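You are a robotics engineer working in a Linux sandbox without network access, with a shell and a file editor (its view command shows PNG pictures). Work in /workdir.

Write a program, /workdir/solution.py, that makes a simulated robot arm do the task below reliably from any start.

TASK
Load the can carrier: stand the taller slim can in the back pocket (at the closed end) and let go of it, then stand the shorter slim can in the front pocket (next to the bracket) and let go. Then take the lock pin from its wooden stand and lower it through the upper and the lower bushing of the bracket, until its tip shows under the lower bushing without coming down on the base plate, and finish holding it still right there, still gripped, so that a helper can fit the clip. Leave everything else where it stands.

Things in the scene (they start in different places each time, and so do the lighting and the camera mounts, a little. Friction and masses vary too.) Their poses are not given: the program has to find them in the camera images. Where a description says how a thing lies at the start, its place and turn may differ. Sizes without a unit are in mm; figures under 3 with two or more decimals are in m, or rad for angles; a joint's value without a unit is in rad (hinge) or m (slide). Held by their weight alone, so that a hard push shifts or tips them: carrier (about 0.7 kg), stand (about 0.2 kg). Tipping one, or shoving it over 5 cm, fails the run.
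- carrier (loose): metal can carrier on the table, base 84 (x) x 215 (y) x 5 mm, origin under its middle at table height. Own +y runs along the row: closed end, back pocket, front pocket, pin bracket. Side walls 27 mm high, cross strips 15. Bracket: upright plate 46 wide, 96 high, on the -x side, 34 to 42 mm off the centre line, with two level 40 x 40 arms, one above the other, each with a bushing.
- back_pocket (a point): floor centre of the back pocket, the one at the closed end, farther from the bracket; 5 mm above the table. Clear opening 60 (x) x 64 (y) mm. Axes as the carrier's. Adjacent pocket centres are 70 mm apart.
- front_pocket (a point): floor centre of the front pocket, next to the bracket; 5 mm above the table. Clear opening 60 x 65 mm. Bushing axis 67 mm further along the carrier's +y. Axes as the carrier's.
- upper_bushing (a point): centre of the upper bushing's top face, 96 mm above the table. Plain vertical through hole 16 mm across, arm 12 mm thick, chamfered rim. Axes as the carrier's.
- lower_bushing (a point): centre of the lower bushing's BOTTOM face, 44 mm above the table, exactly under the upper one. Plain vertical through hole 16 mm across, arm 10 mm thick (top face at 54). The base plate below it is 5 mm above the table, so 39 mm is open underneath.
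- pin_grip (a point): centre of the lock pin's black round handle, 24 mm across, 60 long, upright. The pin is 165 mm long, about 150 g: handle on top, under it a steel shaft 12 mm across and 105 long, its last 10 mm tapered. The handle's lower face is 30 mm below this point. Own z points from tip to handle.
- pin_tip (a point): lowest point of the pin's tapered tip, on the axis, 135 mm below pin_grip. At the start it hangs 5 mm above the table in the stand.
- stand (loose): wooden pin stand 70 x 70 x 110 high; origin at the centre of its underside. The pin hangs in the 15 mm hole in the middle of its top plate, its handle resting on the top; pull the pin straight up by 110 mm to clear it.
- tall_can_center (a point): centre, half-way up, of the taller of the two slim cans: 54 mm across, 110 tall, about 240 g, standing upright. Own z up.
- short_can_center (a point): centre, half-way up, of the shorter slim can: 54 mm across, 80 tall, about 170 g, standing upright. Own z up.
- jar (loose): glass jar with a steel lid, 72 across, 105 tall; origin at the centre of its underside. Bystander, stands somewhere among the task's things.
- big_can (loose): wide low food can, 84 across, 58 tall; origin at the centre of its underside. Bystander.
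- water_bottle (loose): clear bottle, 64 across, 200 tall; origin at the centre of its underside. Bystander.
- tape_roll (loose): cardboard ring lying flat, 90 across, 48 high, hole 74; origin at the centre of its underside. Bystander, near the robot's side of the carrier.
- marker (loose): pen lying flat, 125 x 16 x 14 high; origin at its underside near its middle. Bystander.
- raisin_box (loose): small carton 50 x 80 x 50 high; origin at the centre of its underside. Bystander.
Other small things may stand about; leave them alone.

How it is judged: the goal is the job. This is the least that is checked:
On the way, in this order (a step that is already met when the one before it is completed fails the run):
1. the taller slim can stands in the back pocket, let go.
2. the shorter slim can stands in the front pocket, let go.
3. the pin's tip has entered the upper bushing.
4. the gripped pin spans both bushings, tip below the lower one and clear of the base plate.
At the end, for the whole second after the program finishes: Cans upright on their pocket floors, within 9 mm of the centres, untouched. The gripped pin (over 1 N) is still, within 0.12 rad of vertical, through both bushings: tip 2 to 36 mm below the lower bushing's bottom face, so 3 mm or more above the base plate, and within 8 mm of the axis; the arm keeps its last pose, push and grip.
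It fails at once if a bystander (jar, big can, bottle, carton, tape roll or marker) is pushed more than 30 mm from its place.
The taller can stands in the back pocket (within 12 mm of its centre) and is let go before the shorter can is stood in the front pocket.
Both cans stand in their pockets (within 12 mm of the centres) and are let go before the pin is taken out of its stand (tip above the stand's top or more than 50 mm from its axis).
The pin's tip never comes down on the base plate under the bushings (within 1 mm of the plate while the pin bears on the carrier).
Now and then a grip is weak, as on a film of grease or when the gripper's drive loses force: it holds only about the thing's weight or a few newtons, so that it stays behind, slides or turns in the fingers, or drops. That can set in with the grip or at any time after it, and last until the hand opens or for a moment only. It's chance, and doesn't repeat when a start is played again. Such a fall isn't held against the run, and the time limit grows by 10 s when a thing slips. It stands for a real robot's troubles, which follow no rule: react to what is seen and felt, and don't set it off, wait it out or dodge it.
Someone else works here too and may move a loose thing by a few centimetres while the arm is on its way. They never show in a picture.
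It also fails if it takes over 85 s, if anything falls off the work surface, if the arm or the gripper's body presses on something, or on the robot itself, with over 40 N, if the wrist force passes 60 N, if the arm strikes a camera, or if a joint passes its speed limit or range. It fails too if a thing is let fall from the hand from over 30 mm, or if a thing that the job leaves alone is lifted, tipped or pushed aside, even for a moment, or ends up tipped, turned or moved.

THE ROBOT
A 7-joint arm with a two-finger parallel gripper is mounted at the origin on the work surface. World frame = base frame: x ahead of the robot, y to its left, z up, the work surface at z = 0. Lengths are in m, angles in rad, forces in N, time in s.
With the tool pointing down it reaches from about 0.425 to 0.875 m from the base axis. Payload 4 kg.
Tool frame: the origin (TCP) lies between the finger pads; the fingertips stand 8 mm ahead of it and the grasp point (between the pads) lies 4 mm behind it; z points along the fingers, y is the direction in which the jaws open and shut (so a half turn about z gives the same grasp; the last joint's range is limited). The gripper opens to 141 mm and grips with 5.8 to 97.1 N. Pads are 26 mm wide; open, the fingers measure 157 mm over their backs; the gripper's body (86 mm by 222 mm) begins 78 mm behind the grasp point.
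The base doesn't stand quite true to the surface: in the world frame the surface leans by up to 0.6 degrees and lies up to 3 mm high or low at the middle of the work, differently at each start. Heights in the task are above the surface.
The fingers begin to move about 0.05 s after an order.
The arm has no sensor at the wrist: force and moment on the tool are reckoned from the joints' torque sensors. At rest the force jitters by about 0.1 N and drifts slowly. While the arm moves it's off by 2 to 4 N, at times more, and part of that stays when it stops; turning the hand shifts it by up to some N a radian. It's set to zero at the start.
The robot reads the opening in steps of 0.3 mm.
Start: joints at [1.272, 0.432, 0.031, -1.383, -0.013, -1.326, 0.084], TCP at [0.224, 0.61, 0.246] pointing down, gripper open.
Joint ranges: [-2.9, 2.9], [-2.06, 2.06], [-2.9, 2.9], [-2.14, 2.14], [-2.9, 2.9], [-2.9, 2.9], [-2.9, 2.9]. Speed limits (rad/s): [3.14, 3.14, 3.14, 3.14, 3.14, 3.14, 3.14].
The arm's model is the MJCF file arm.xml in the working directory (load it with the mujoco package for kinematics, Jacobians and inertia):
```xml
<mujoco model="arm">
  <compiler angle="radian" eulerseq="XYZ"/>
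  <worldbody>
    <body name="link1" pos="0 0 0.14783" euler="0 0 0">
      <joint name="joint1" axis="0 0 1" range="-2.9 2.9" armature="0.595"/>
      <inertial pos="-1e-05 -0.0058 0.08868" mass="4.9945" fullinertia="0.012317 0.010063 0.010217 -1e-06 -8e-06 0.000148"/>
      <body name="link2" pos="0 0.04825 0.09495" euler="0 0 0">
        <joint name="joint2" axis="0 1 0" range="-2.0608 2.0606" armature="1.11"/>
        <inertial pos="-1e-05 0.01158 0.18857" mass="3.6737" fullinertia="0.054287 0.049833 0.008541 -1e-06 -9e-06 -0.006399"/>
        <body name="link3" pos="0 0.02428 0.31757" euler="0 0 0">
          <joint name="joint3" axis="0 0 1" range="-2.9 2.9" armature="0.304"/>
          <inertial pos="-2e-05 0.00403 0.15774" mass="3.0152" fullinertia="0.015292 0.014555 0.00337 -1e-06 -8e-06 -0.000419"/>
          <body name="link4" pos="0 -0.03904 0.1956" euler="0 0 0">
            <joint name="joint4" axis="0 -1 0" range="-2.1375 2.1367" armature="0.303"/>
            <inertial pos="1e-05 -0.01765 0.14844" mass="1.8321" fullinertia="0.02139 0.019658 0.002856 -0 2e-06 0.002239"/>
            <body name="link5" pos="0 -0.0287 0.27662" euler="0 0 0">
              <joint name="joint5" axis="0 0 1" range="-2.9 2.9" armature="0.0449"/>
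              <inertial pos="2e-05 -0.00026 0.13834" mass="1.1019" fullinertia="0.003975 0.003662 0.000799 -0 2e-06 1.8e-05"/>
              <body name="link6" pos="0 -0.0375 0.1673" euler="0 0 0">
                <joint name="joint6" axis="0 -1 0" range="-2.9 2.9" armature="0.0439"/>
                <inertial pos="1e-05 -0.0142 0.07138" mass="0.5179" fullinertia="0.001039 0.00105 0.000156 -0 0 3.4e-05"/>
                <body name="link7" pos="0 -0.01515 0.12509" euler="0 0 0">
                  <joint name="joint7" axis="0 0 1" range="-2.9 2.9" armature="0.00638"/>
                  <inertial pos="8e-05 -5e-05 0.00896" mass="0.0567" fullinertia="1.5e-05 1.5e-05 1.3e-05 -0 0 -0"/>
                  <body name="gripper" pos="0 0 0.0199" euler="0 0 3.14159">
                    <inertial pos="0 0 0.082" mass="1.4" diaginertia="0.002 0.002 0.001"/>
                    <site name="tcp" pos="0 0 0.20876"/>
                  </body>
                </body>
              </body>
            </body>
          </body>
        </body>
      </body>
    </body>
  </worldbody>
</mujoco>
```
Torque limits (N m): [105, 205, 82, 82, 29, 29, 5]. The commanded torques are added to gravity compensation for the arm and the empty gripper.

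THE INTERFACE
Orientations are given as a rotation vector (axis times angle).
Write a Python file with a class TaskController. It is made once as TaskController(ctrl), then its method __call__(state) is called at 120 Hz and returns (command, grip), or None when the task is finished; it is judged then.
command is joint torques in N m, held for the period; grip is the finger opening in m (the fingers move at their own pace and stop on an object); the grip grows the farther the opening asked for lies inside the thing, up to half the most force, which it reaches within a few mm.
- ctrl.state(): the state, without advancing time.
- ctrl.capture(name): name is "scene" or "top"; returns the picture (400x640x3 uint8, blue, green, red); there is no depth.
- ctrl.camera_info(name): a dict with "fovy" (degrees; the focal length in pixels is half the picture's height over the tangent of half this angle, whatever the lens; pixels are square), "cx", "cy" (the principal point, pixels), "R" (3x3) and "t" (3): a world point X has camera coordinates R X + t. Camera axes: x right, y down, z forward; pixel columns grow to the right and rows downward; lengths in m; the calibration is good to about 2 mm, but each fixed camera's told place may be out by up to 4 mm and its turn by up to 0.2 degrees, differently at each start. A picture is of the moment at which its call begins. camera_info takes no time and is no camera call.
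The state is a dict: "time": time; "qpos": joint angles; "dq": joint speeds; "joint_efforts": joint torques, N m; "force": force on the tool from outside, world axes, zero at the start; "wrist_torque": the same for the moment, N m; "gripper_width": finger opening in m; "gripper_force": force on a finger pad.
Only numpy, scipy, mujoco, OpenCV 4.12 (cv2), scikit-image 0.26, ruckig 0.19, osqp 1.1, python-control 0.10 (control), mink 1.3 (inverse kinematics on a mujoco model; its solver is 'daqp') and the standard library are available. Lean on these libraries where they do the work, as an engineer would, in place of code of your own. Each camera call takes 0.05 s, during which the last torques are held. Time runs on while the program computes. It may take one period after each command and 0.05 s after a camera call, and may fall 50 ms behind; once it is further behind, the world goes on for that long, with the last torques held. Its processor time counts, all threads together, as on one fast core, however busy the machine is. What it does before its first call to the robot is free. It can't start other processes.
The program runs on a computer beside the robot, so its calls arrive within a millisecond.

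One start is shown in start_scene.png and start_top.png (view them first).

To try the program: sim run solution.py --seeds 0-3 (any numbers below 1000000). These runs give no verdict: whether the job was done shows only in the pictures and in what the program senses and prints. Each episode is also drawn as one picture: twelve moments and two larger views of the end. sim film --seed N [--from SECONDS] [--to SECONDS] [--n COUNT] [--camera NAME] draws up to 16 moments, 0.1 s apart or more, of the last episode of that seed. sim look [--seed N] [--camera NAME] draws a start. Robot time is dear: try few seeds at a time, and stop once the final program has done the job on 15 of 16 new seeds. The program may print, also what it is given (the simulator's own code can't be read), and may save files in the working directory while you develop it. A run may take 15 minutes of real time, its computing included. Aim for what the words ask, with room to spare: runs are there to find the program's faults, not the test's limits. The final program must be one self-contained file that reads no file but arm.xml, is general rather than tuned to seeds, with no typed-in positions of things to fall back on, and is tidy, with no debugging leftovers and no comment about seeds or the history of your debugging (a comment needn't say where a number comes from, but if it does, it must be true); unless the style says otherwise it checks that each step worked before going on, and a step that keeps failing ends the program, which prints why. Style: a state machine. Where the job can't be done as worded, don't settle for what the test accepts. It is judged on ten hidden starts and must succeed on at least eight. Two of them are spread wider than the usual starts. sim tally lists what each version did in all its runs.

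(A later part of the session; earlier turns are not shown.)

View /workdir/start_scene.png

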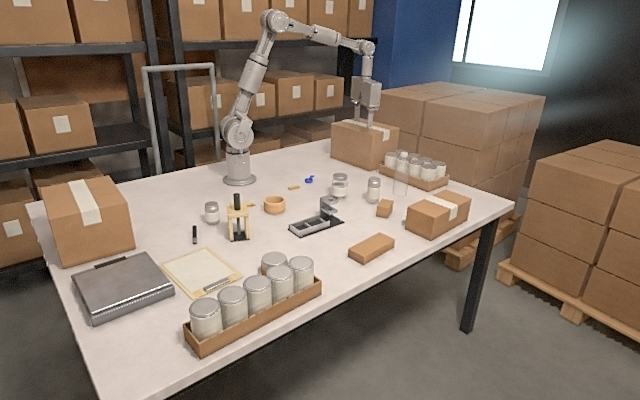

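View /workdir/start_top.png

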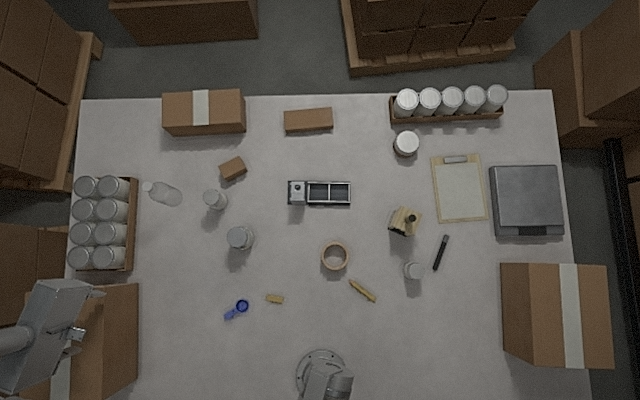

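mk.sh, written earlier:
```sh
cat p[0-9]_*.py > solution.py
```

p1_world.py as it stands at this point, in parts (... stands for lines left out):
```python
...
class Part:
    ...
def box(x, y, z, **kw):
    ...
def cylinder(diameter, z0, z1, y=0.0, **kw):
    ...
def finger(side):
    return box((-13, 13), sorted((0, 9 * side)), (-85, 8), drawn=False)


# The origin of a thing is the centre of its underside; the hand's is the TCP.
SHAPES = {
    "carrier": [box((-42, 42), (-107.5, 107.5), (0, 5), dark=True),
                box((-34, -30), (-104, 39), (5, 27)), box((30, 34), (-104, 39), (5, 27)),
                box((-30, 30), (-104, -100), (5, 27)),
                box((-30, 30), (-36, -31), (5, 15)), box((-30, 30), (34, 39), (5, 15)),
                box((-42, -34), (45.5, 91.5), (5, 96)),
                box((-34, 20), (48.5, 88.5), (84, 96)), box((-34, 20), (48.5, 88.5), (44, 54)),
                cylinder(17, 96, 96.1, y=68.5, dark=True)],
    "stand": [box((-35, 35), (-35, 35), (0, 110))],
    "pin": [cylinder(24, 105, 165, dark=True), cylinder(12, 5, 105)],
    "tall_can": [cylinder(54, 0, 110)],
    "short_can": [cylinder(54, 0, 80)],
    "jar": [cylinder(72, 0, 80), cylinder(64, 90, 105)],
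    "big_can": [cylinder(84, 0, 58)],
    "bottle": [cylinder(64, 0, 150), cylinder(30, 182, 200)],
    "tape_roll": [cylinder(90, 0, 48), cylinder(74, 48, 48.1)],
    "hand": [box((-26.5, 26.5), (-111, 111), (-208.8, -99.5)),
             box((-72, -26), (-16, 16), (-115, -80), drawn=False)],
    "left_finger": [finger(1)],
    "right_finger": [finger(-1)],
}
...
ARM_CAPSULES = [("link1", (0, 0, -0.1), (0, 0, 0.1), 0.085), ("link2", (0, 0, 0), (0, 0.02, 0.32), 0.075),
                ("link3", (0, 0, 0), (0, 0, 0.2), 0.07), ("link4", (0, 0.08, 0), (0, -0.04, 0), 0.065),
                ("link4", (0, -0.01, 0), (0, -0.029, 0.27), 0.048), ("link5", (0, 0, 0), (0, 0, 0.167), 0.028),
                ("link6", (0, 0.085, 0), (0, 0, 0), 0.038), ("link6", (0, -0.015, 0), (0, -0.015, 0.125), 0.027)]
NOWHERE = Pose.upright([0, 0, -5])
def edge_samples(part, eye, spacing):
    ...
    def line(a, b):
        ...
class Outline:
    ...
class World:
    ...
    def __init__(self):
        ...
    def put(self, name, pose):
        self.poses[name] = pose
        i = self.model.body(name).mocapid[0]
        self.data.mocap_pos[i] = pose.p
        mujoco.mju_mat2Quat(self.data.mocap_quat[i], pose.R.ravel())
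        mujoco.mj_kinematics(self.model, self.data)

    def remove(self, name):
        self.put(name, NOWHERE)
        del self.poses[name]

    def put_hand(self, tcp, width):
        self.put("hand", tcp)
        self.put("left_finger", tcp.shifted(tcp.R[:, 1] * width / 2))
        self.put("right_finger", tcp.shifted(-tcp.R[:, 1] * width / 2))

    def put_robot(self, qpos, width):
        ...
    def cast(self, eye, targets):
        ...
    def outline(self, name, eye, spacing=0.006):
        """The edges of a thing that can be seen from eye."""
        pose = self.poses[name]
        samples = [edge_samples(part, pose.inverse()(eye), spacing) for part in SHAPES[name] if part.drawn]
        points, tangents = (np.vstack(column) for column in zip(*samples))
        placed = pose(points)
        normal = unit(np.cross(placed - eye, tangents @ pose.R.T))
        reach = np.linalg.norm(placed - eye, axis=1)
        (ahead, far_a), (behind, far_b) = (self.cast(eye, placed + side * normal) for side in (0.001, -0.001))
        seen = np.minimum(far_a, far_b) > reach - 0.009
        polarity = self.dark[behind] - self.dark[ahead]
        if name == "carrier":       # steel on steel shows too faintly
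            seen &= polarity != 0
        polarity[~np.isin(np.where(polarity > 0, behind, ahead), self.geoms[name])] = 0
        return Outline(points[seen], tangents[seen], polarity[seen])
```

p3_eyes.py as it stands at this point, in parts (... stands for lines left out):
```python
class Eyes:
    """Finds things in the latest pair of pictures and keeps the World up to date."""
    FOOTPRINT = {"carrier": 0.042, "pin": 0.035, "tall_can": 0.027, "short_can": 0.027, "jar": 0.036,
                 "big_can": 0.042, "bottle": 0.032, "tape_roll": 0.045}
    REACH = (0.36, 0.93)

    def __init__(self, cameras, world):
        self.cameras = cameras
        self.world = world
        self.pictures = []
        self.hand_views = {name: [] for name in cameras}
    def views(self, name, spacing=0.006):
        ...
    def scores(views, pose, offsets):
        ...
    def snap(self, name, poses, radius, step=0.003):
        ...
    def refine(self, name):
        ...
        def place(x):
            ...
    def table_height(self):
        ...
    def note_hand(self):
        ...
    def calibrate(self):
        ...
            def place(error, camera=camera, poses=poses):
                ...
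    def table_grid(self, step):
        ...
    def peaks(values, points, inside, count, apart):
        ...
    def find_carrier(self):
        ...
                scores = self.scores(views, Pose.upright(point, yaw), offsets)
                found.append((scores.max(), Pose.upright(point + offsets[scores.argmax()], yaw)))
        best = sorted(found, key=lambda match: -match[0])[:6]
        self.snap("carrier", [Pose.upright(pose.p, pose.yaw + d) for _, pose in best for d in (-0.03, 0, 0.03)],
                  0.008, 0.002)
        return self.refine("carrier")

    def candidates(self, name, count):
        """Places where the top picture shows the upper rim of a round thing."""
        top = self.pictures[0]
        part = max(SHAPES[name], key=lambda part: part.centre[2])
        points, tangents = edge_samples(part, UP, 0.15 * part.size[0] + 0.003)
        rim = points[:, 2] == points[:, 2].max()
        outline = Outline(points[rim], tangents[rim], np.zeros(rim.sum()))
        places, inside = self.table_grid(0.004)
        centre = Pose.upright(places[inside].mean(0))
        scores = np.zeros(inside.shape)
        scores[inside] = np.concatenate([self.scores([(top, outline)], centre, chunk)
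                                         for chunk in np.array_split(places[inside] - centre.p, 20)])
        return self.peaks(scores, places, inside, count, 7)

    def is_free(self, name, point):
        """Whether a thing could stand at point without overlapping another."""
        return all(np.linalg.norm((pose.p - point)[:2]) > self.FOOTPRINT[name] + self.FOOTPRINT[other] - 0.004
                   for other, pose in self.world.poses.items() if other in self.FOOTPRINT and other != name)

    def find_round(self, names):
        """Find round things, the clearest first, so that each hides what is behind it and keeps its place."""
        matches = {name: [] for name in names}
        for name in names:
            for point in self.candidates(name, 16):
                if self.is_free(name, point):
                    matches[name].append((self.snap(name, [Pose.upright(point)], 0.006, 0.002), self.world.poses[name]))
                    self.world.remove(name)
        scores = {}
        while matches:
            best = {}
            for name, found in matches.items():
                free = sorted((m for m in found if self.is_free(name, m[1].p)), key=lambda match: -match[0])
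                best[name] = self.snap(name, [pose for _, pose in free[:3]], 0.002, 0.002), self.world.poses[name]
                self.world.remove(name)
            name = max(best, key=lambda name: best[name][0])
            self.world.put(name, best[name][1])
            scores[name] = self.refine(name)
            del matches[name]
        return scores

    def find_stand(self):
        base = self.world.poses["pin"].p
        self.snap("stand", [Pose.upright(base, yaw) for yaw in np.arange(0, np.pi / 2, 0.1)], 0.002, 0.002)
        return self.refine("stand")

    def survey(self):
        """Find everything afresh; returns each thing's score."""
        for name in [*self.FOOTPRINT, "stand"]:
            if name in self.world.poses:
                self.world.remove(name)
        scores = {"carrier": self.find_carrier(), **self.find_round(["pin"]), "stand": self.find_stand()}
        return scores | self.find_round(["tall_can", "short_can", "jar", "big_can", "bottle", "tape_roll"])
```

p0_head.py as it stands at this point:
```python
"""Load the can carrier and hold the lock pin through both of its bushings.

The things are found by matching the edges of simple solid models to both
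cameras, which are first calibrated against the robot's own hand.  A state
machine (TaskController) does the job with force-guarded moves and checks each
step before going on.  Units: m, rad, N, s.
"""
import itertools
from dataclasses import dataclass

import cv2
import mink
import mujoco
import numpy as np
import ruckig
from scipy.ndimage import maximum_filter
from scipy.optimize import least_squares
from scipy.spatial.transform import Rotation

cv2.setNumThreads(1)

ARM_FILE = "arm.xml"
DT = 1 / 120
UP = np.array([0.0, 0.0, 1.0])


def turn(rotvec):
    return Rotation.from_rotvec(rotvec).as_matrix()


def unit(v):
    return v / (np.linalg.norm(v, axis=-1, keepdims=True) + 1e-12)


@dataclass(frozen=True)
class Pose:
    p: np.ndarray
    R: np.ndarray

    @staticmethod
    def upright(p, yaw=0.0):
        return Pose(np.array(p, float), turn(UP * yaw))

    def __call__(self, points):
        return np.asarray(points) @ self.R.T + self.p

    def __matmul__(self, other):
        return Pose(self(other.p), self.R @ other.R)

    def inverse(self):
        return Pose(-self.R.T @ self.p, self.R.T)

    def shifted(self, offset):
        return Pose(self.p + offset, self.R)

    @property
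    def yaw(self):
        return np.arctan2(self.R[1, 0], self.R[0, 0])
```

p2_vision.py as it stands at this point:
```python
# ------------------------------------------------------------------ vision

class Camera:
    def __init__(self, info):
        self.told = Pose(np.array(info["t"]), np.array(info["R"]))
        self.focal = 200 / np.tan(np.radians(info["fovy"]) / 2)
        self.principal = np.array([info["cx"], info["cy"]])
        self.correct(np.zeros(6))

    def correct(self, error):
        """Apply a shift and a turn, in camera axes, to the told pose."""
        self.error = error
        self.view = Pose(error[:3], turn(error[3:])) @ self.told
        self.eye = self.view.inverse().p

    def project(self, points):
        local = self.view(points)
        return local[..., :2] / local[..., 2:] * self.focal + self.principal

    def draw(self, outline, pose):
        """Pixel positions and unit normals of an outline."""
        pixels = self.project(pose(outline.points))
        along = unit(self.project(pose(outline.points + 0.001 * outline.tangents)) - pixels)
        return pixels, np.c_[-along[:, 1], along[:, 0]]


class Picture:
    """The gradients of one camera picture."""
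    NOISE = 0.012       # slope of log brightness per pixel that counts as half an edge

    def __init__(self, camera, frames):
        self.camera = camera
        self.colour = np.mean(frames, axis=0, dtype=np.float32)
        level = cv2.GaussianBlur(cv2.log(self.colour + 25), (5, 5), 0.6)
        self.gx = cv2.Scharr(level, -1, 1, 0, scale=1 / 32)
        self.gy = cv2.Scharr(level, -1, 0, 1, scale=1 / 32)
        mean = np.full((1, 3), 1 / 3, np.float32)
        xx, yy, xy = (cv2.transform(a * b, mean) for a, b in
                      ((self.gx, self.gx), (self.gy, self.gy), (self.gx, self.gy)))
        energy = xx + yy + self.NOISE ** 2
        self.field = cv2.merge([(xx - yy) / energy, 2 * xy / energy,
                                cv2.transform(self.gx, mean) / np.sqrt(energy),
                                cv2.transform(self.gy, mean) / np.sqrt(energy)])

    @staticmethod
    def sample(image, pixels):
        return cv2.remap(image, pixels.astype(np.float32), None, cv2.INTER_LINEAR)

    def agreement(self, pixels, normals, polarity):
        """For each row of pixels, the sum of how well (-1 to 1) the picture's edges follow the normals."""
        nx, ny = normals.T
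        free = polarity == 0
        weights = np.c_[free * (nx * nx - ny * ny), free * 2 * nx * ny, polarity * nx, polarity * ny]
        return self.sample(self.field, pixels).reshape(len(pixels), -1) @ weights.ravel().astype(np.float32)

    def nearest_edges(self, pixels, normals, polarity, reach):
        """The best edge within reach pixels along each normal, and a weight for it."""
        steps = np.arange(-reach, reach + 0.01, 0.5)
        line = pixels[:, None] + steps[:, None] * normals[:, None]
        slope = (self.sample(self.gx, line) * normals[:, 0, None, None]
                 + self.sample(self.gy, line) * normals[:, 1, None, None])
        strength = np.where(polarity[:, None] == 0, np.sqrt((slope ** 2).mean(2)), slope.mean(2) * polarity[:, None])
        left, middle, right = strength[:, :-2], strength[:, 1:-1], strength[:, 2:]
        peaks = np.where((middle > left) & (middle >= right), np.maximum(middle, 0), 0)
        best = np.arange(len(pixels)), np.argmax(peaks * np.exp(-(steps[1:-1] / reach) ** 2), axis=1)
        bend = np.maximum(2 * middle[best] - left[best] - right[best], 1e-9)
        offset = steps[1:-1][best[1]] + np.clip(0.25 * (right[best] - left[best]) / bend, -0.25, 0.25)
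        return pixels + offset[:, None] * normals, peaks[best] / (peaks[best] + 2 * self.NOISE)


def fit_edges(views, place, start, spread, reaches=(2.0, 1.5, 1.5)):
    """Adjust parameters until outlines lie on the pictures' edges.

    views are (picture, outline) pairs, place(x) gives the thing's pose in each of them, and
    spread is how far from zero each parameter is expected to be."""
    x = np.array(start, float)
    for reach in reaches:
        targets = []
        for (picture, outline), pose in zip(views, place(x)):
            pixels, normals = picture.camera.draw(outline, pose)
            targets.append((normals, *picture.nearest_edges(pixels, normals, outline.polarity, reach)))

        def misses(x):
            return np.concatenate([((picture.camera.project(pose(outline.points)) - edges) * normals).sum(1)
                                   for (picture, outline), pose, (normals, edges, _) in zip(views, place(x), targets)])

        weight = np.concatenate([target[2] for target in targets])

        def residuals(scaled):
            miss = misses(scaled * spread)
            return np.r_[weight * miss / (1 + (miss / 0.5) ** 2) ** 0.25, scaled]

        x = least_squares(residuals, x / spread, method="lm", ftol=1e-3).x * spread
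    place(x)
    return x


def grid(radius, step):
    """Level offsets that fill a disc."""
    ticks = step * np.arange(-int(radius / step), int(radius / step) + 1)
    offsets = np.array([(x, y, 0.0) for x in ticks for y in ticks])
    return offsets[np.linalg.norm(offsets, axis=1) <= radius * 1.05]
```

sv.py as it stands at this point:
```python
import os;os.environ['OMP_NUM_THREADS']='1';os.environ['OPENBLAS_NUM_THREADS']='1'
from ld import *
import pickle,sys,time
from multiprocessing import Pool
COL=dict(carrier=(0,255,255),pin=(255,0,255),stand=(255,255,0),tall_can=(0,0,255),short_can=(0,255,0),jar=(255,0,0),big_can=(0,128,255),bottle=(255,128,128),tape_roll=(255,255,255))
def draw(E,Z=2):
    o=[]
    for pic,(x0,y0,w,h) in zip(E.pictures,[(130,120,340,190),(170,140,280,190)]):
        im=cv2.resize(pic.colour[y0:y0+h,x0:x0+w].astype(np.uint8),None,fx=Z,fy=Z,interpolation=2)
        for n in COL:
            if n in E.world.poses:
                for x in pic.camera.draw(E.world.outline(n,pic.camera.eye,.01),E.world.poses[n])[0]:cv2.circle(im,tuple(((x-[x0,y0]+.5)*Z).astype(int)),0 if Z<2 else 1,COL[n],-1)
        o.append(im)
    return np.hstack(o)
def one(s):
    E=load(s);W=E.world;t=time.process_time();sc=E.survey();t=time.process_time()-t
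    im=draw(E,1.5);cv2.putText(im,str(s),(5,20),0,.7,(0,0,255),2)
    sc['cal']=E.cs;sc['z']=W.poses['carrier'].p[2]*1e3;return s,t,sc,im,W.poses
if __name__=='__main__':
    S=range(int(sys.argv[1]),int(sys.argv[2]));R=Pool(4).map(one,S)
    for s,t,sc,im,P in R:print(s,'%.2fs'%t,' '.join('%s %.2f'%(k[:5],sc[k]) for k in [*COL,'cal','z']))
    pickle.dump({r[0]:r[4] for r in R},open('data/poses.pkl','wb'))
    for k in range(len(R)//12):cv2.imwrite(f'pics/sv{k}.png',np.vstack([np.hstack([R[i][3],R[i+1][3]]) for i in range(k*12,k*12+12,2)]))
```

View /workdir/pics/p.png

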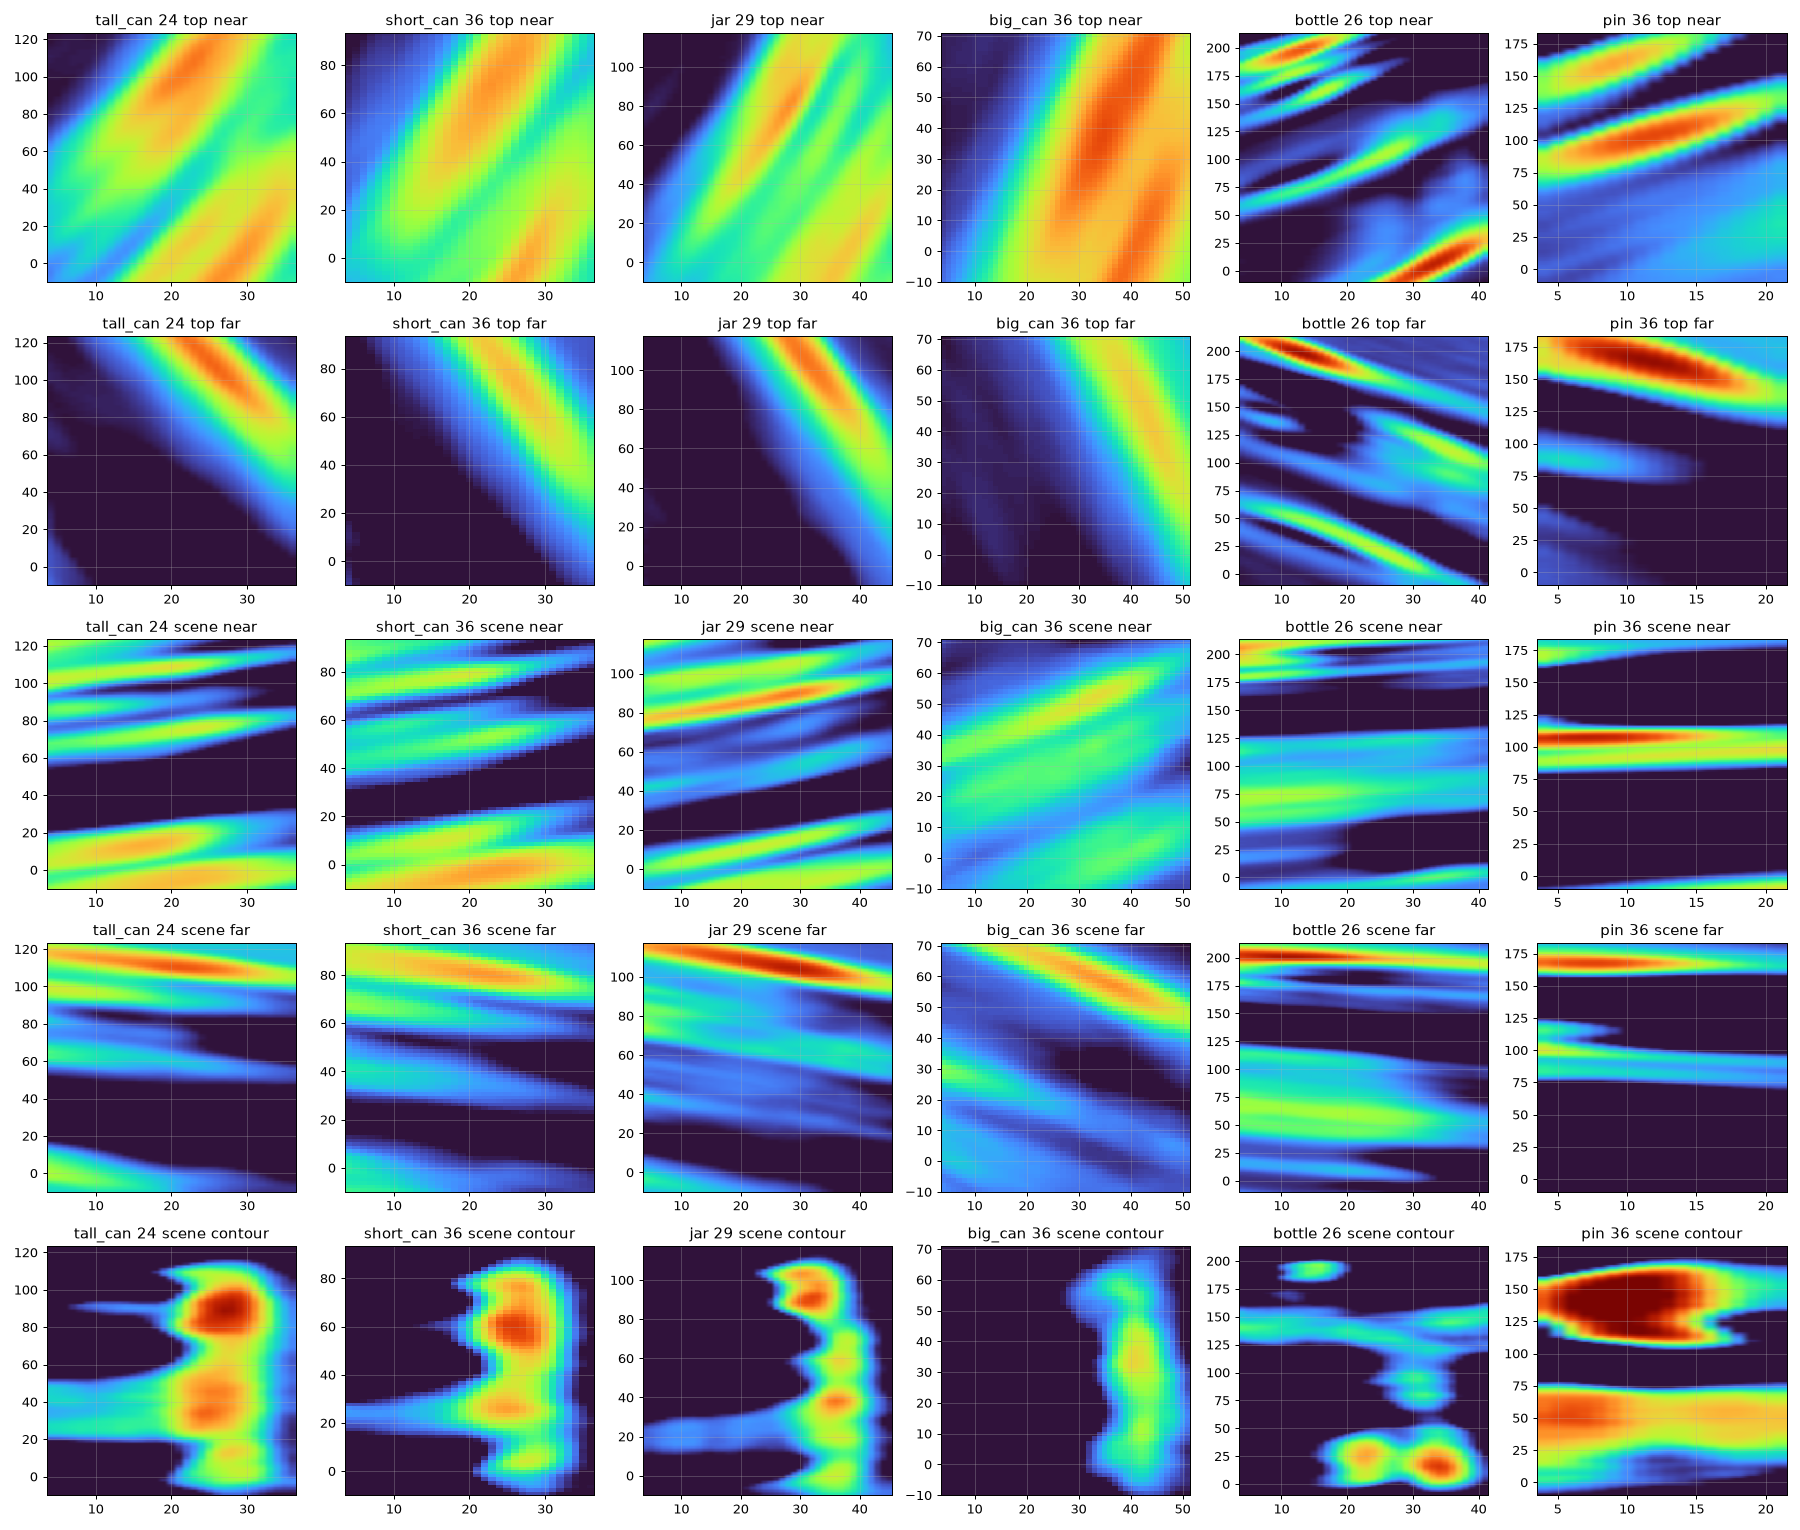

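```bash
cd /workdir; python - <<'E'
t=open('p1_world.py').read()
a=t.index('    "pin": [');b=t.index('    "tape_roll"')
t=t[:a]+'''    "pin": [cylinder(24, 110, 170, dark=True), cylinder(12, 5, 110)],
    "tall_can": [cylinder(52, 0, 110), cylinder(55, 17, 77)],
    "short_can": [cylinder(52, 0, 80), cylinder(55, 12, 56)],
    "jar": [cylinder(72, 0, 80, drawn=False), cylinder(73, 16, 55), cylinder(63, 90, 105)],
    "big_can": [cylinder(83, 0, 58)],
    "bottle": [cylinder(64, 0, 125), cylinder(50, 125, 184, drawn=False), cylinder(29, 184, 200)],
'''+t[b:]
open('p1_world.py','w').write(t)
t=open('p3_eyes.py').read()
t=t.replace("REACH = (0.36, 0.93)","REACH = (0.33, 0.88)")
t=t.replace("key=lambda part: part.centre[2])","key=lambda part: part.centre[2] + part.size[1])")
t=t.replace("self.candidates(name, 16)","self.candidates(name, 24)")
open('p3_eyes.py','w').write(t)
E
sh mk.sh; python sv.py 0 36
```

View /workdir/pics/sv0.png

```text
0 2.24s carri 0.76 pin 0.68 stand 0.56 tall_ 0.60 short 0.60 jar 0.59 big_c 0.56 bottl 0.48 tape_ 0.65 cal 0.65 z 3.44
1 2.23s carri 0.61 pin 0.64 stand 0.59 tall_ 0.73 short 0.49 jar 0.50 big_c 0.58 bottl 0.54 tape_ 0.73 cal 0.64 z 0.05
2 2.36s carri 0.77 pin 0.60 stand 0.51 tall_ 0.34 short 0.59 jar 0.45 big_c 0.53 bottl 0.52 tape_ 0.72 cal 0.58 z -0.55
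3 2.26s carri 0.82 pin 0.56 stand 0.51 tall_ 0.43 short 0.57 jar 0.51 big_c 0.52 bottl 0.55 tape_ 0.74 cal 0.68 z -1.49
4 2.40s carri 0.83 pin 0.70 stand 0.59 tall_ 0.54 short 0.47 jar 0.65 big_c 0.59 bottl 0.45 tape_ 0.75 cal 0.63 z 3.63
5 2.31s carri 0.80 pin 0.63 stand 0.57 tall_ 0.56 short 0.61 jar 0.47 big_c 0.54 bottl 0.49 tape_ 0.51 cal 0.65 z -0.34
6 2.40s carri 0.79 pin 0.52 stand 0.61 tall_ 0.54 short 0.49 jar 0.60 big_c 0.72 bottl 0.41 tape_ 0.73 cal 0.67 z 3.94
7 2.34s carri 0.79 pin 0.54 stand 0.59 tall_ 0.50 short 0.54 jar 0.51 big_c 0.51 bottl 0.44 tape_ 0.76 cal 0.72 z 2.95
8 2.24s carri 0.79 pin 0.65 stand 0.63 tall_ 0.51 short 0.47 jar 0.55 big_c 0.46 bottl 0.38 tape_ 0.73 cal 0.66 z 0.23
9 2.33s carri 0.73 pin 0.62 stand 0.46 tall_ 0.58 short 0.67 jar 0.54 big_c 0.51 bottl 0.49 tape_ 0.74 cal 0.66 z -0.59
10 2.50s carri 0.65 pin 0.50 stand 0.59 tall_ 0.45 short 0.66 jar 0.59 big_c 0.65 bottl 0.43 tape_ 0.75 cal 0.67 z 1.34
11 2.16s carri 0.77 pin 0.63 stand 0.55 tall_ 0.59 short 0.54 jar 0.45 big_c 0.51 bottl 0.43 tape_ 0.75 cal 0.54 z -1.37
12 2.24s carri 0.80 pin 0.66 stand 0.62 tall_ 0.67 short 0.68 jar 0.52 big_c 0.46 bottl 0.43 tape_ 0.79 cal 0.66 z 1.83
13 2.31s carri 0.75 pin 0.47 stand 0.60 tall_ 0.53 short 0.59 jar 0.57 big_c 0.66 bottl 0.54 tape_ 0.84 cal 0.62 z 0.66
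14 2.25s carri 0.80 pin 0.59 stand 0.58 tall_ 0.68 short 0.59 jar 0.57 big_c 0.60 bottl 0.53 tape_ 0.74 cal 0.69 z 2.15
15 2.25s carri 0.61 pin 0.63 stand 0.57 tall_ 0.61 short 0.53 jar 0.50 big_c 0.57 bottl 0.43 tape_ 0.78 cal 0.64 z -1.49
16 2.29s carri 0.73 pin 0.66 stand 0.62 tall_ 0.58 short 0.63 jar 0.56 big_c 0.50 bottl 0.51 tape_ 0.77 cal 0.66 z 5.00
17 2.36s carri 0.81 pin 0.65 stand 0.66 tall_ 0.68 short 0.61 jar 0.53 big_c 0.53 bottl 0.27 tape_ 0.79 cal 0.64 z 1.09
18 2.15s carri 0.76 pin 0.63 stand 0.57 tall_ 0.52 short 0.52 jar 0.65 big_c 0.69 bottl 0.26 tape_ 0.70 cal 0.65 z 4.13
19 2.27s carri 0.85 pin 0.65 stand 0.53 tall_ 0.57 short 0.56 jar 0.56 big_c 0.47 bottl 0.41 tape_ 0.77 cal 0.62 z 2.76
20 2.15s carri 0.80 pin 0.62 stand 0.59 tall_ 0.59 short 0.42 jar 0.44 big_c 0.53 bottl 0.54 tape_ 0.68 cal 0.65 z 2.62
21 2.09s carri 0.68 pin 0.63 stand 0.61 tall_ 0.52 short 0.57 jar 0.53 big_c 0.55 bottl 0.46 tape_ 0.79 cal 0.67 z 2.54
22 2.19s carri 0.79 pin 0.60 stand 0.61 tall_ 0.51 short 0.48 jar 0.57 big_c 0.50 bottl 0.46 tape_ 0.77 cal 0.68 z 0.23
23 2.29s carri 0.76 pin 0.58 stand 0.53 tall_ 0.60 short 0.59 jar 0.49 big_c 0.70 bottl 0.55 tape_ 0.75 cal 0.65 z 4.63
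24 2.41s carri 0.82 pin 0.19 stand 0.10 tall_ 0.31 short 0.47 jar 0.57 big_c 0.64 bottl 0.48 tape_ 0.75 cal 0.61 z 1.33
25 2.21s carri 0.74 pin 0.64 stand 0.63 tall_ 0.53 short 0.62 jar 0.51 big_c 0.46 bottl 0.47 tape_ 0.79 cal 0.67 z 1.53
26 2.31s carri 0.76 pin 0.74 stand 0.70 tall_ 0.38 short 0.36 jar 0.63 big_c 0.58 bottl 0.43 tape_ 0.66 cal 0.58 z -1.04
27 2.36s carri 0.78 pin 0.61 stand 0.61 tall_ 0.54 short 0.58 jar 0.55 big_c 0.58 bottl 0.48 tape_ 0.75 cal 0.72 z 3.54
28 2.31s carri 0.82 pin 0.60 stand 0.53 tall_ 0.64 short 0.54 jar 0.55 big_c 0.59 bottl 0.46 tape_ 0.75 cal 0.73 z 3.58
29 2.37s carri 0.78 pin 0.62 stand 0.53 tall_ 0.49 short 0.54 jar 0.49 big_c 0.52 bottl 0.48 tape_ 0.78 cal 0.57 z 1.06
30 2.26s carri 0.70 pin 0.62 stand 0.52 tall_ 0.52 short 0.61 jar 0.55 big_c 0.56 bottl 0.41 tape_ 0.71 cal 0.60 z 1.84
31 2.19s carri 0.76 pin 0.59 stand 0.57 tall_ 0.56 short 0.52 jar 0.36 big_c 0.57 bottl 0.22 tape_ 0.75 cal 0.59 z 4.10
32 2.30s carri 0.77 pin 0.55 stand 0.58 tall_ 0.54 short 0.54 jar 0.42 big_c 0.61 bottl 0.53 tape_ 0.77 cal 0.53 z 3.01
33 2.42s carri 0.59 pin 0.66 stand 0.58 tall_ 0.67 short 0.39 jar 0.62 big_c 0.70 bottl 0.49 tape_ 0.66 cal 0.67 z 1.38
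34 2.13s carri 0.81 pin 0.61 stand 0.59 tall_ 0.61 short 0.56 jar 0.59 big_c 0.55 bottl 0.48 tape_ 0.74 cal 0.71 z -1.46
35 2.24s carri 0.86 pin 0.70 stand 0.66 tall_ 0.46 short 0.41 jar 0.56 big_c 0.61 bottl 0.47 tape_ 0.73 cal 0.65 z 1.09
```

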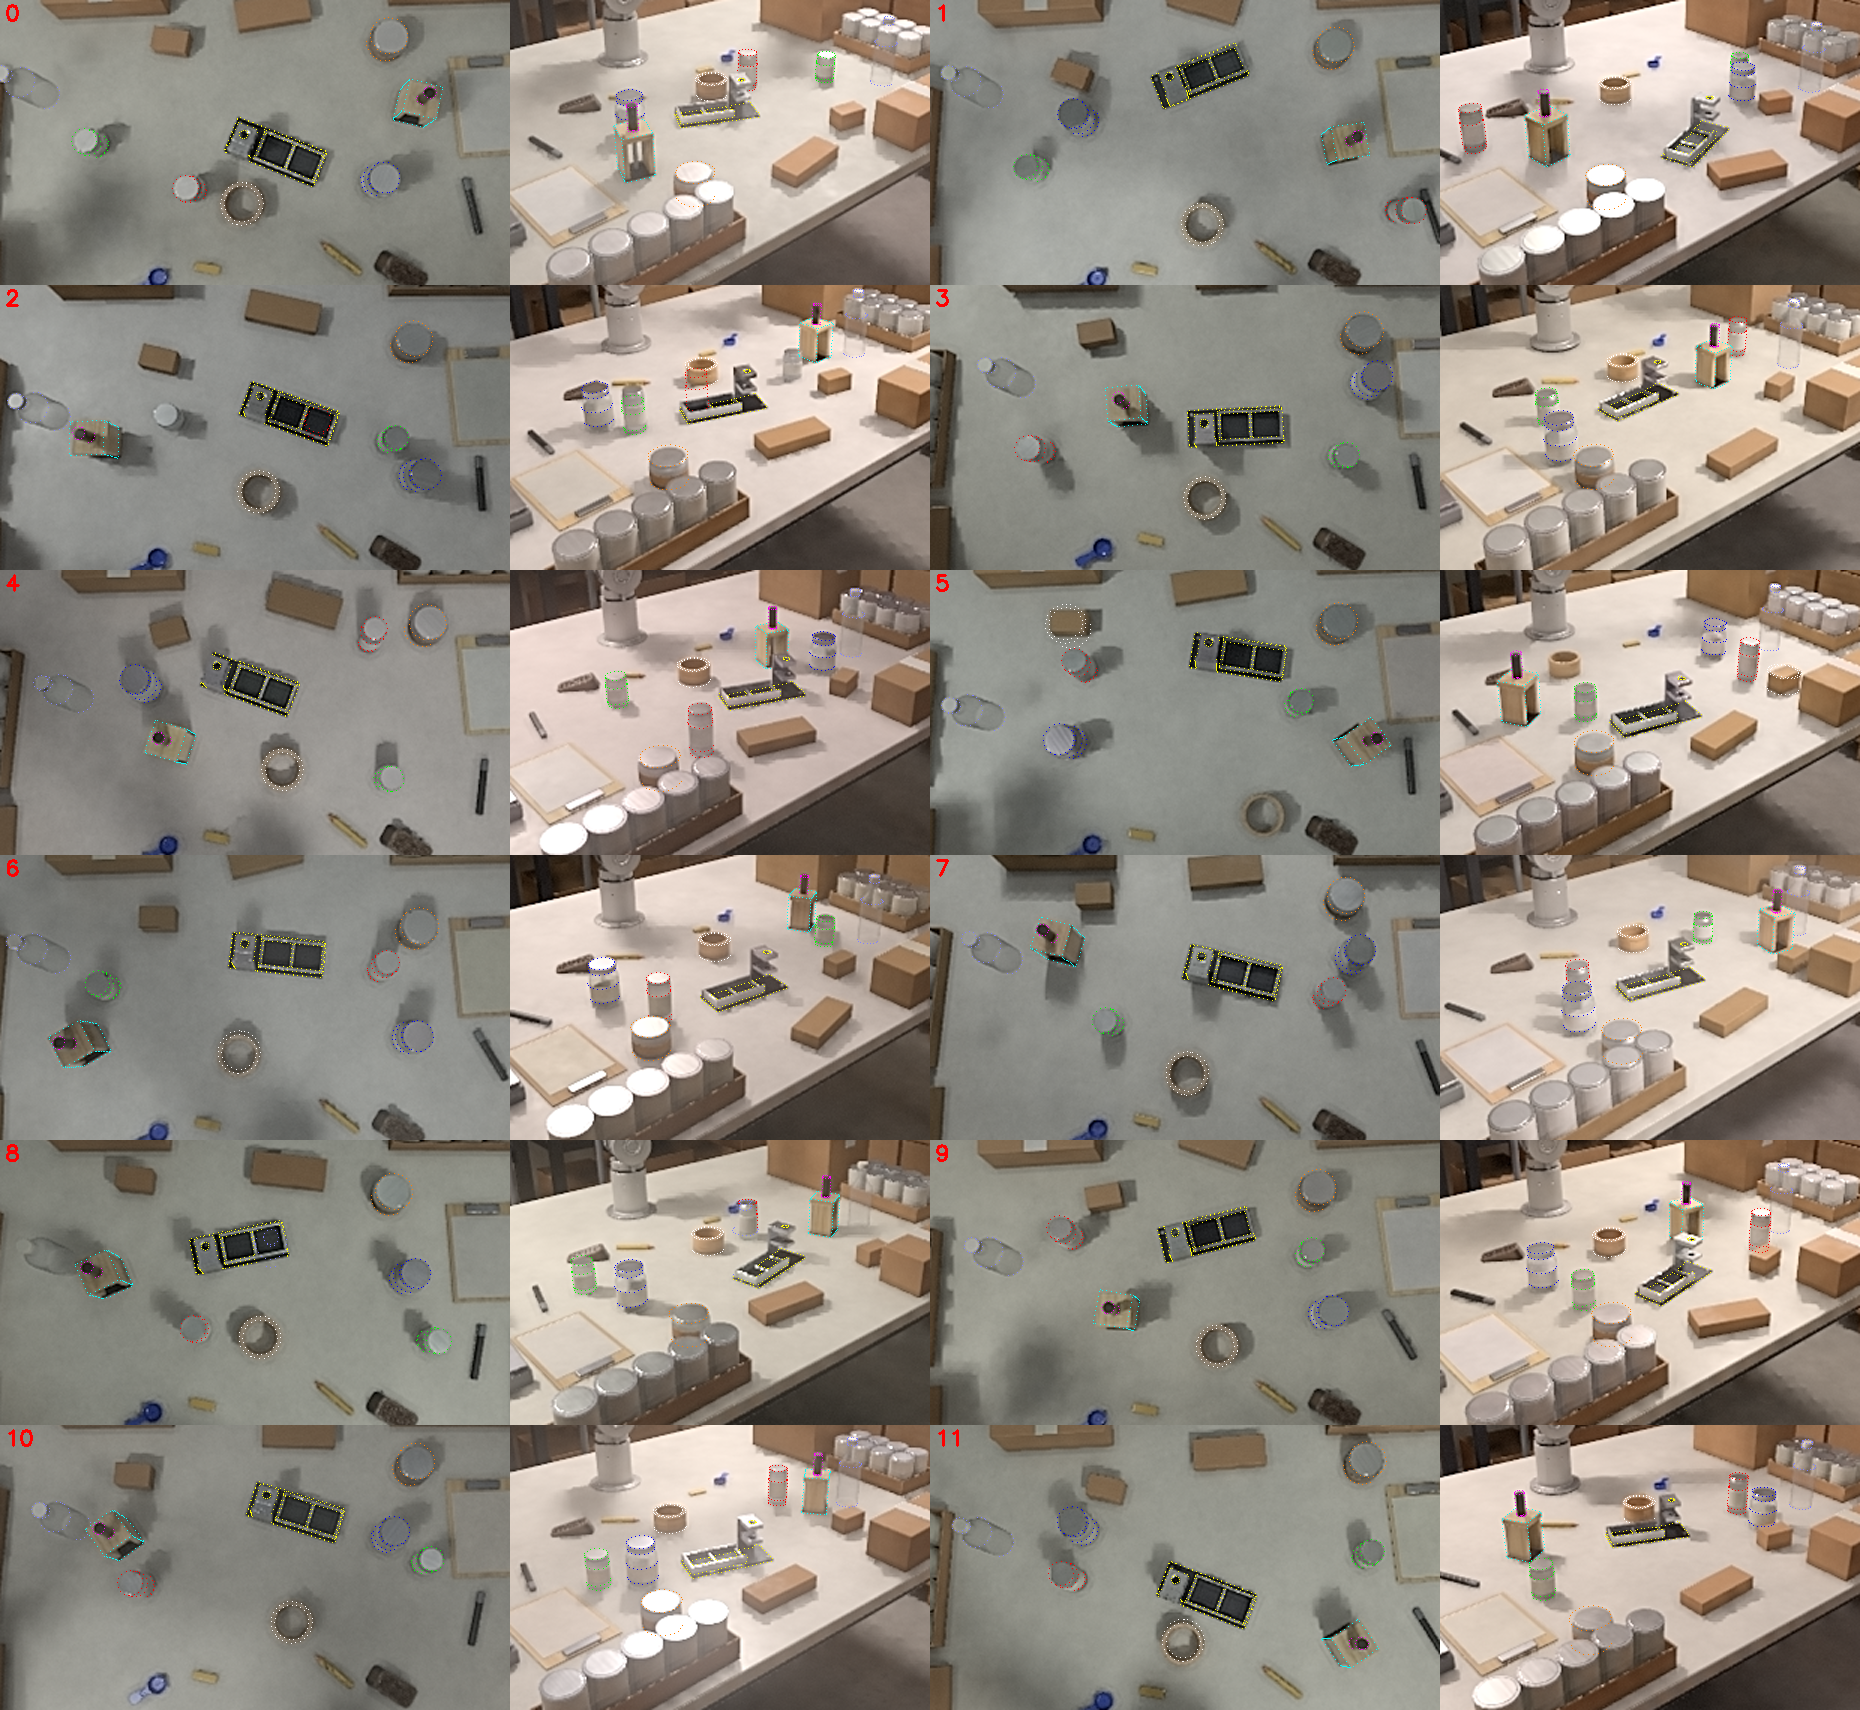

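```bash
cd /workdir; python - <<'E'
t=open('p0_head.py').read()
t=t.replace("import least_squares","import least_squares, linear_sum_assignment")
open('p0_head.py','w').write(t)
t=open('p1_world.py').read()
t=t.replace("""        normal = unit(np.cross(placed - eye, tangents @ pose.R.T))
""","""        across = np.cross(unit(placed - eye), tangents @ pose.R.T)
        normal = unit(across)
""")
t=t.replace("""        polarity = self.dark[behind]""","""        seen &= np.diff(np.floor(np.cumsum(np.linalg.norm(across, axis=1))), prepend=0) > 0     # even in the picture
        polarity = self.dark[behind]""")
t=t.replace('''    def remove(self, name):
        self.put(name, NOWHERE)
        del self.poses[name]
''','''    def remove(self, *names):
        for name in names:
            self.put(name, NOWHERE)
            del self.poses[name]
''')
open('p1_world.py','w').write(t)
t=open('p2_vision.py').read()
t=t.replace("energy = xx + yy + self.NOISE ** 2","energy = MIX * (xx + yy) + (1 - MIX) * cv2.GaussianBlur(xx + yy, (0, 0), SIG) + NZ ** 2")
t=t.replace("class Camera:","import os;MIX,SIG,NZ=eval(os.environ.get('PP','1,1,.012'))\nclass Camera:")
open('p2_vision.py','w').write(t)
t=open('p3_eyes.py').read()
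a=t.index("    def candidates");b=t.index("    def is_free")
t=t[:a]+'''    def candidates(self, name, count):
        """Places where both pictures show something like the upper end of a round thing."""
        places, inside = self.table_grid(0.005)
        centre = Pose.upright(places[inside].mean(0))
        part = max(SHAPES[name], key=lambda part: part.centre[2] + part.size[1])
        views = []
        for picture in self.pictures:
            points, tangents = edge_samples(part, picture.camera.eye - centre.p, 0.25 * part.size[0] + 0.003)
            keep = points[:, 2] >= points[:, 2].max() - (0 if picture is self.pictures[0] else 0.05)
            views.append((picture, Outline(points[keep], tangents[keep], np.zeros(keep.sum()))))
        offsets = places[inside] - centre.p
        scores = np.zeros(inside.shape)
        scores[inside] = self.scores(views[:1], centre, offsets)
        promising = inside & (scores > np.quantile(scores[inside], 0.9))
        scores[promising] += self.scores(views[1:], centre, places[promising] - centre.p)
        return self.peaks(scores, places, promising, count, 7)

'''+t[b:]
a=t.index("    def find_round");b=t.index("    def find_stand")
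t=t[:a]+'''    def assign(self, matches):
        """From (score, name, pose) matches give each name a site of its own, for the best total score."""
        names, sites, best = sorted({name for _, name, _ in matches}), [], {}
        for score, name, pose in sorted(matches, key=lambda match: -match[0]):
            site = next((i for i, p in enumerate(sites) if np.linalg.norm(p - pose.p) < 0.056), len(sites))
            if site == len(sites):
                sites.append(pose.p)
            best.setdefault((names.index(name), site), (score, pose))
        table = np.full((len(names), len(sites) + len(names)), -1.0)
        for cell, (score, _) in best.items():
            table[cell] = score
        self.table = names, sites, table
        for cell in zip(*linear_sum_assignment(table, maximize=True)):
            if cell in best:
                self.world.put(names[cell[0]], best[cell][1])

    def find_round(self, names):
        """Find round things anywhere on the table; returns their scores."""
        self.world.remove(*names)
        matches = []
        for name in names:
            for point in self.candidates(name, 14):
                if self.is_free(name, point):
                    matches.append((self.snap(name, [Pose.upright(point)], 0.006, 0.002), name, self.world.poses[name]))
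                    self.world.remove(name)
        self.assign(matches)
        alike = [name for name in names if name in ("tall_can", "short_can", "jar") and name in self.world.poses]
        if len(alike) > 1:
            self.tell_apart(alike)
        return {name: self.refine(name) if name in self.world.poses else 0.0 for name in names}

    def tell_apart(self, names):
        """Try each look-alike at each one's site, now that it is known what hides what."""
        sites, matches = {name: self.world.poses[name] for name in names}, []
        for name, site in itertools.product(names, repeat=2):
            self.world.remove(site)
            if name != site:
                self.world.put(site, sites[name])
            matches.append((self.snap(name, [sites[site]], 0.016, 0.002), name, self.world.poses[name]))
            for other in names:
                self.world.put(other, sites[other])
        self.assign(matches)

'''+t[b:]
a=t.index("        for name in [*self.FOOTPRINT");b=t.index('        scores = {"carrier"')
t=t[:a]+'        self.world.remove(*self.FOOTPRINT, "stand")\n'+t[b:]
t=t.replace('''        return all(np.linalg.norm((pose.p - point)[:2]) >''','''        if "carrier" in self.world.poses and name != "carrier":
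            if (abs(self.world.poses["carrier"].inverse()(point)[:2]) < (0.055, 0.12)).all():
                return False
        return all(np.linalg.norm((pose.p - point)[:2]) >''')
open('p3_eyes.py','w').write(t)
t=open('sv.py').read()
t=t.replace("sc['cal']=E.cs;","T=E.table[2][:,:3];v=sorted(sum(T[i,p[i]] for i in range(3)) for p in itertools.permutations(range(3)));sc['cal']=v[-1]-v[-2];")
t=t.replace("    pickle.dump({r[0]","    print('margins',np.sort([r[2]['cal'] for r in R]).round(2)[:10],np.mean([r[2]['cal'] for r in R]))\n    pickle.dump({r[0]")
open('sv.py','w').write(t)
E
sh mk.sh; python sv.py 0 36; for p in .5,1.5,.012 .2,1.5,.012 .2,1.5,.007 .2,1.5,.02 .0,1.2,.012 .2,2.5,.01; do echo $p; PP=$p python sv.py 0 36 | tail -1; done
```

```text
0 1.86s carri 0.78 pin 0.67 stand 0.61 tall_ 0.62 short 0.62 jar 0.63 big_c 0.59 bottl 0.51 tape_ 0.66 cal 0.17 z 3.59
1 1.89s carri 0.59 pin 0.64 stand 0.57 tall_ 0.75 short 0.51 jar 0.50 big_c 0.61 bottl 0.56 tape_ 0.75 cal 0.34 z 0.27
2 2.02s carri 0.77 pin 0.60 stand 0.52 tall_ 0.59 short 0.53 jar 0.48 big_c 0.53 bottl 0.52 tape_ 0.71 cal 0.18 z -0.23
3 1.79s carri 0.87 pin 0.55 stand 0.53 tall_ 0.45 short 0.64 jar 0.52 big_c 0.53 bottl 0.59 tape_ 0.77 cal 0.36 z -1.54
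4 1.88s carri 0.85 pin 0.71 stand 0.60 tall_ 0.56 short 0.48 jar 0.65 big_c 0.60 bottl 0.47 tape_ 0.78 cal 0.09 z 3.78
5 1.95s carri 0.80 pin 0.61 stand 0.60 tall_ 0.60 short 0.62 jar 0.50 big_c 0.68 bottl 0.51 tape_ 0.61 cal 0.38 z -0.14
6 2.01s carri 0.80 pin 0.51 stand 0.64 tall_ 0.60 short 0.52 jar 0.61 big_c 0.72 bottl 0.41 tape_ 0.72 cal 0.24 z 3.39
7 1.82s carri 0.79 pin 0.58 stand 0.58 tall_ 0.51 short 0.55 jar 0.50 big_c 0.54 bottl 0.34 tape_ 0.78 cal 0.37 z 2.96
8 1.89s carri 0.79 pin 0.64 stand 0.65 tall_ 0.53 short 0.48 jar 0.54 big_c 0.48 bottl 0.30 tape_ 0.74 cal 0.26 z 0.25
9 1.82s carri 0.73 pin 0.60 stand 0.49 tall_ 0.61 short 0.68 jar 0.59 big_c 0.54 bottl 0.52 tape_ 0.76 cal 0.43 z -0.34
10 1.91s carri 0.64 pin 0.51 stand 0.64 tall_ 0.49 short 0.68 jar 0.60 big_c 0.65 bottl 0.45 tape_ 0.77 cal 0.32 z 1.16
11 1.87s carri 0.80 pin 0.63 stand 0.64 tall_ 0.60 short 0.56 jar 0.47 big_c 0.53 bottl 0.42 tape_ 0.75 cal 0.29 z -1.27
12 2.00s carri 0.83 pin 0.65 stand 0.64 tall_ 0.72 short 0.69 jar 0.54 big_c 0.46 bottl 0.43 tape_ 0.80 cal 0.44 z 1.73
13 2.07s carri 0.75 pin 0.49 stand 0.60 tall_ 0.54 short 0.58 jar 0.58 big_c 0.68 bottl 0.56 tape_ 0.85 cal 0.20 z 0.71
14 1.86s carri 0.80 pin 0.57 stand 0.63 tall_ 0.68 short 0.60 jar 0.61 big_c 0.62 bottl 0.57 tape_ 0.75 cal 0.43 z 2.20
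15 1.90s carri 0.62 pin 0.62 stand 0.61 tall_ 0.62 short 0.55 jar 0.53 big_c 0.59 bottl 0.46 tape_ 0.82 cal 0.26 z -1.69
16 1.92s carri 0.74 pin 0.64 stand 0.69 tall_ 0.58 short 0.64 jar 0.57 big_c 0.55 bottl 0.52 tape_ 0.79 cal 0.08 z 4.89
17 1.96s carri 0.82 pin 0.64 stand 0.69 tall_ 0.69 short 0.62 jar 0.54 big_c 0.56 bottl 0.23 tape_ 0.81 cal 0.35 z 1.19
18 1.92s carri 0.78 pin 0.62 stand 0.60 tall_ 0.56 short 0.50 jar 0.66 big_c 0.73 bottl 0.27 tape_ 0.71 cal 0.26 z 3.93
19 1.82s carri 0.86 pin 0.63 stand 0.57 tall_ 0.57 short 0.59 jar 0.56 big_c 0.47 bottl 0.23 tape_ 0.79 cal 0.30 z 2.74
20 1.77s carri 0.84 pin 0.60 stand 0.55 tall_ 0.69 short 0.45 jar 0.40 big_c 0.55 bottl 0.54 tape_ 0.71 cal 0.23 z 2.69
21 1.88s carri 0.68 pin 0.59 stand 0.62 tall_ 0.54 short 0.58 jar 0.50 big_c 0.56 bottl 0.48 tape_ 0.81 cal 0.33 z 2.49
22 1.93s carri 0.79 pin 0.59 stand 0.62 tall_ 0.49 short 0.50 jar 0.58 big_c 0.50 bottl 0.49 tape_ 0.79 cal 0.18 z 0.39
23 1.89s carri 0.76 pin 0.58 stand 0.57 tall_ 0.62 short 0.60 jar 0.46 big_c 0.69 bottl 0.59 tape_ 0.77 cal 0.30 z 4.57
24 1.92s carri 0.83 pin 0.43 stand 0.59 tall_ 0.48 short 0.45 jar 0.59 big_c 0.65 bottl 0.49 tape_ 0.78 cal 0.12 z 1.55
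25 1.77s carri 0.75 pin 0.63 stand 0.66 tall_ 0.57 short 0.64 jar 0.53 big_c 0.44 bottl 0.48 tape_ 0.81 cal 0.30 z 1.48
26 1.89s carri 0.77 pin 0.75 stand 0.76 tall_ 0.54 short 0.39 jar 0.63 big_c 0.60 bottl 0.44 tape_ 0.69 cal 0.24 z -0.85
27 1.96s carri 0.80 pin 0.58 stand 0.67 tall_ 0.54 short 0.59 jar 0.54 big_c 0.62 bottl 0.50 tape_ 0.78 cal 0.25 z 3.59
28 1.98s carri 0.84 pin 0.57 stand 0.57 tall_ 0.63 short 0.55 jar 0.55 big_c 0.59 bottl 0.47 tape_ 0.75 cal 0.31 z 3.72
29 2.04s carri 0.81 pin 0.62 stand 0.63 tall_ 0.50 short 0.55 jar 0.49 big_c 0.48 bottl 0.50 tape_ 0.73 cal 0.22 z 1.30
30 1.89s carri 0.70 pin 0.60 stand 0.54 tall_ 0.53 short 0.65 jar 0.60 big_c 0.54 bottl 0.41 tape_ 0.73 cal 0.15 z 1.44
31 1.77s carri 0.76 pin 0.56 stand 0.58 tall_ 0.60 short 0.52 jar 0.47 big_c 0.55 bottl 0.25 tape_ 0.78 cal 0.24 z 4.18
32 1.91s carri 0.78 pin 0.52 stand 0.63 tall_ 0.55 short 0.58 jar 0.48 big_c 0.64 bottl 0.53 tape_ 0.79 cal 0.20 z 3.02
33 2.08s carri 0.57 pin 0.67 stand 0.67 tall_ 0.68 short 0.40 jar 0.64 big_c 0.72 bottl 0.49 tape_ 0.66 cal 0.24 z 1.40
34 1.94s carri 0.82 pin 0.61 stand 0.61 tall_ 0.59 short 0.57 jar 0.61 big_c 0.55 bottl 0.50 tape_ 0.77 cal 0.40 z -1.42
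35 2.00s carri 0.87 pin 0.69 stand 0.71 tall_ 0.52 short 0.44 jar 0.56 big_c 0.62 bottl 0.47 tape_ 0.77 cal 0.19 z 0.56
margins [0.08 0.09 0.12 0.15 0.17 0.18 0.18 0.19 0.2  0.2 ] 0.26778008568274836
.5,1.5,.012
margins [0.14 0.15 0.16 0.23 0.23 0.24 0.25 0.27 0.3  0.31] 0.36178469143087333
.2,1.5,.012
margins [0.19 0.2  0.21 0.28 0.3  0.31 0.33 0.33 0.36 0.36] 0.43875356297268336
.2,1.5,.007
margins [0.18 0.2  0.22 0.24 0.27 0.3  0.31 0.33 0.34 0.35] 0.4408368790719998
.2,1.5,.02
margins [0.2  0.2  0.22 0.27 0.29 0.31 0.31 0.32 0.32 0.34] 0.4201969600910052
.0,1.2,.012
margins [0.2  0.22 0.23 0.3  0.32 0.33 0.36 0.37 0.37 0.39] 0.46654553836821744
.2,2.5,.01
margins [0.23 0.24 0.25 0.26 0.31 0.34 0.36 0.38 0.39 0.39] 0.5021711764344847
```

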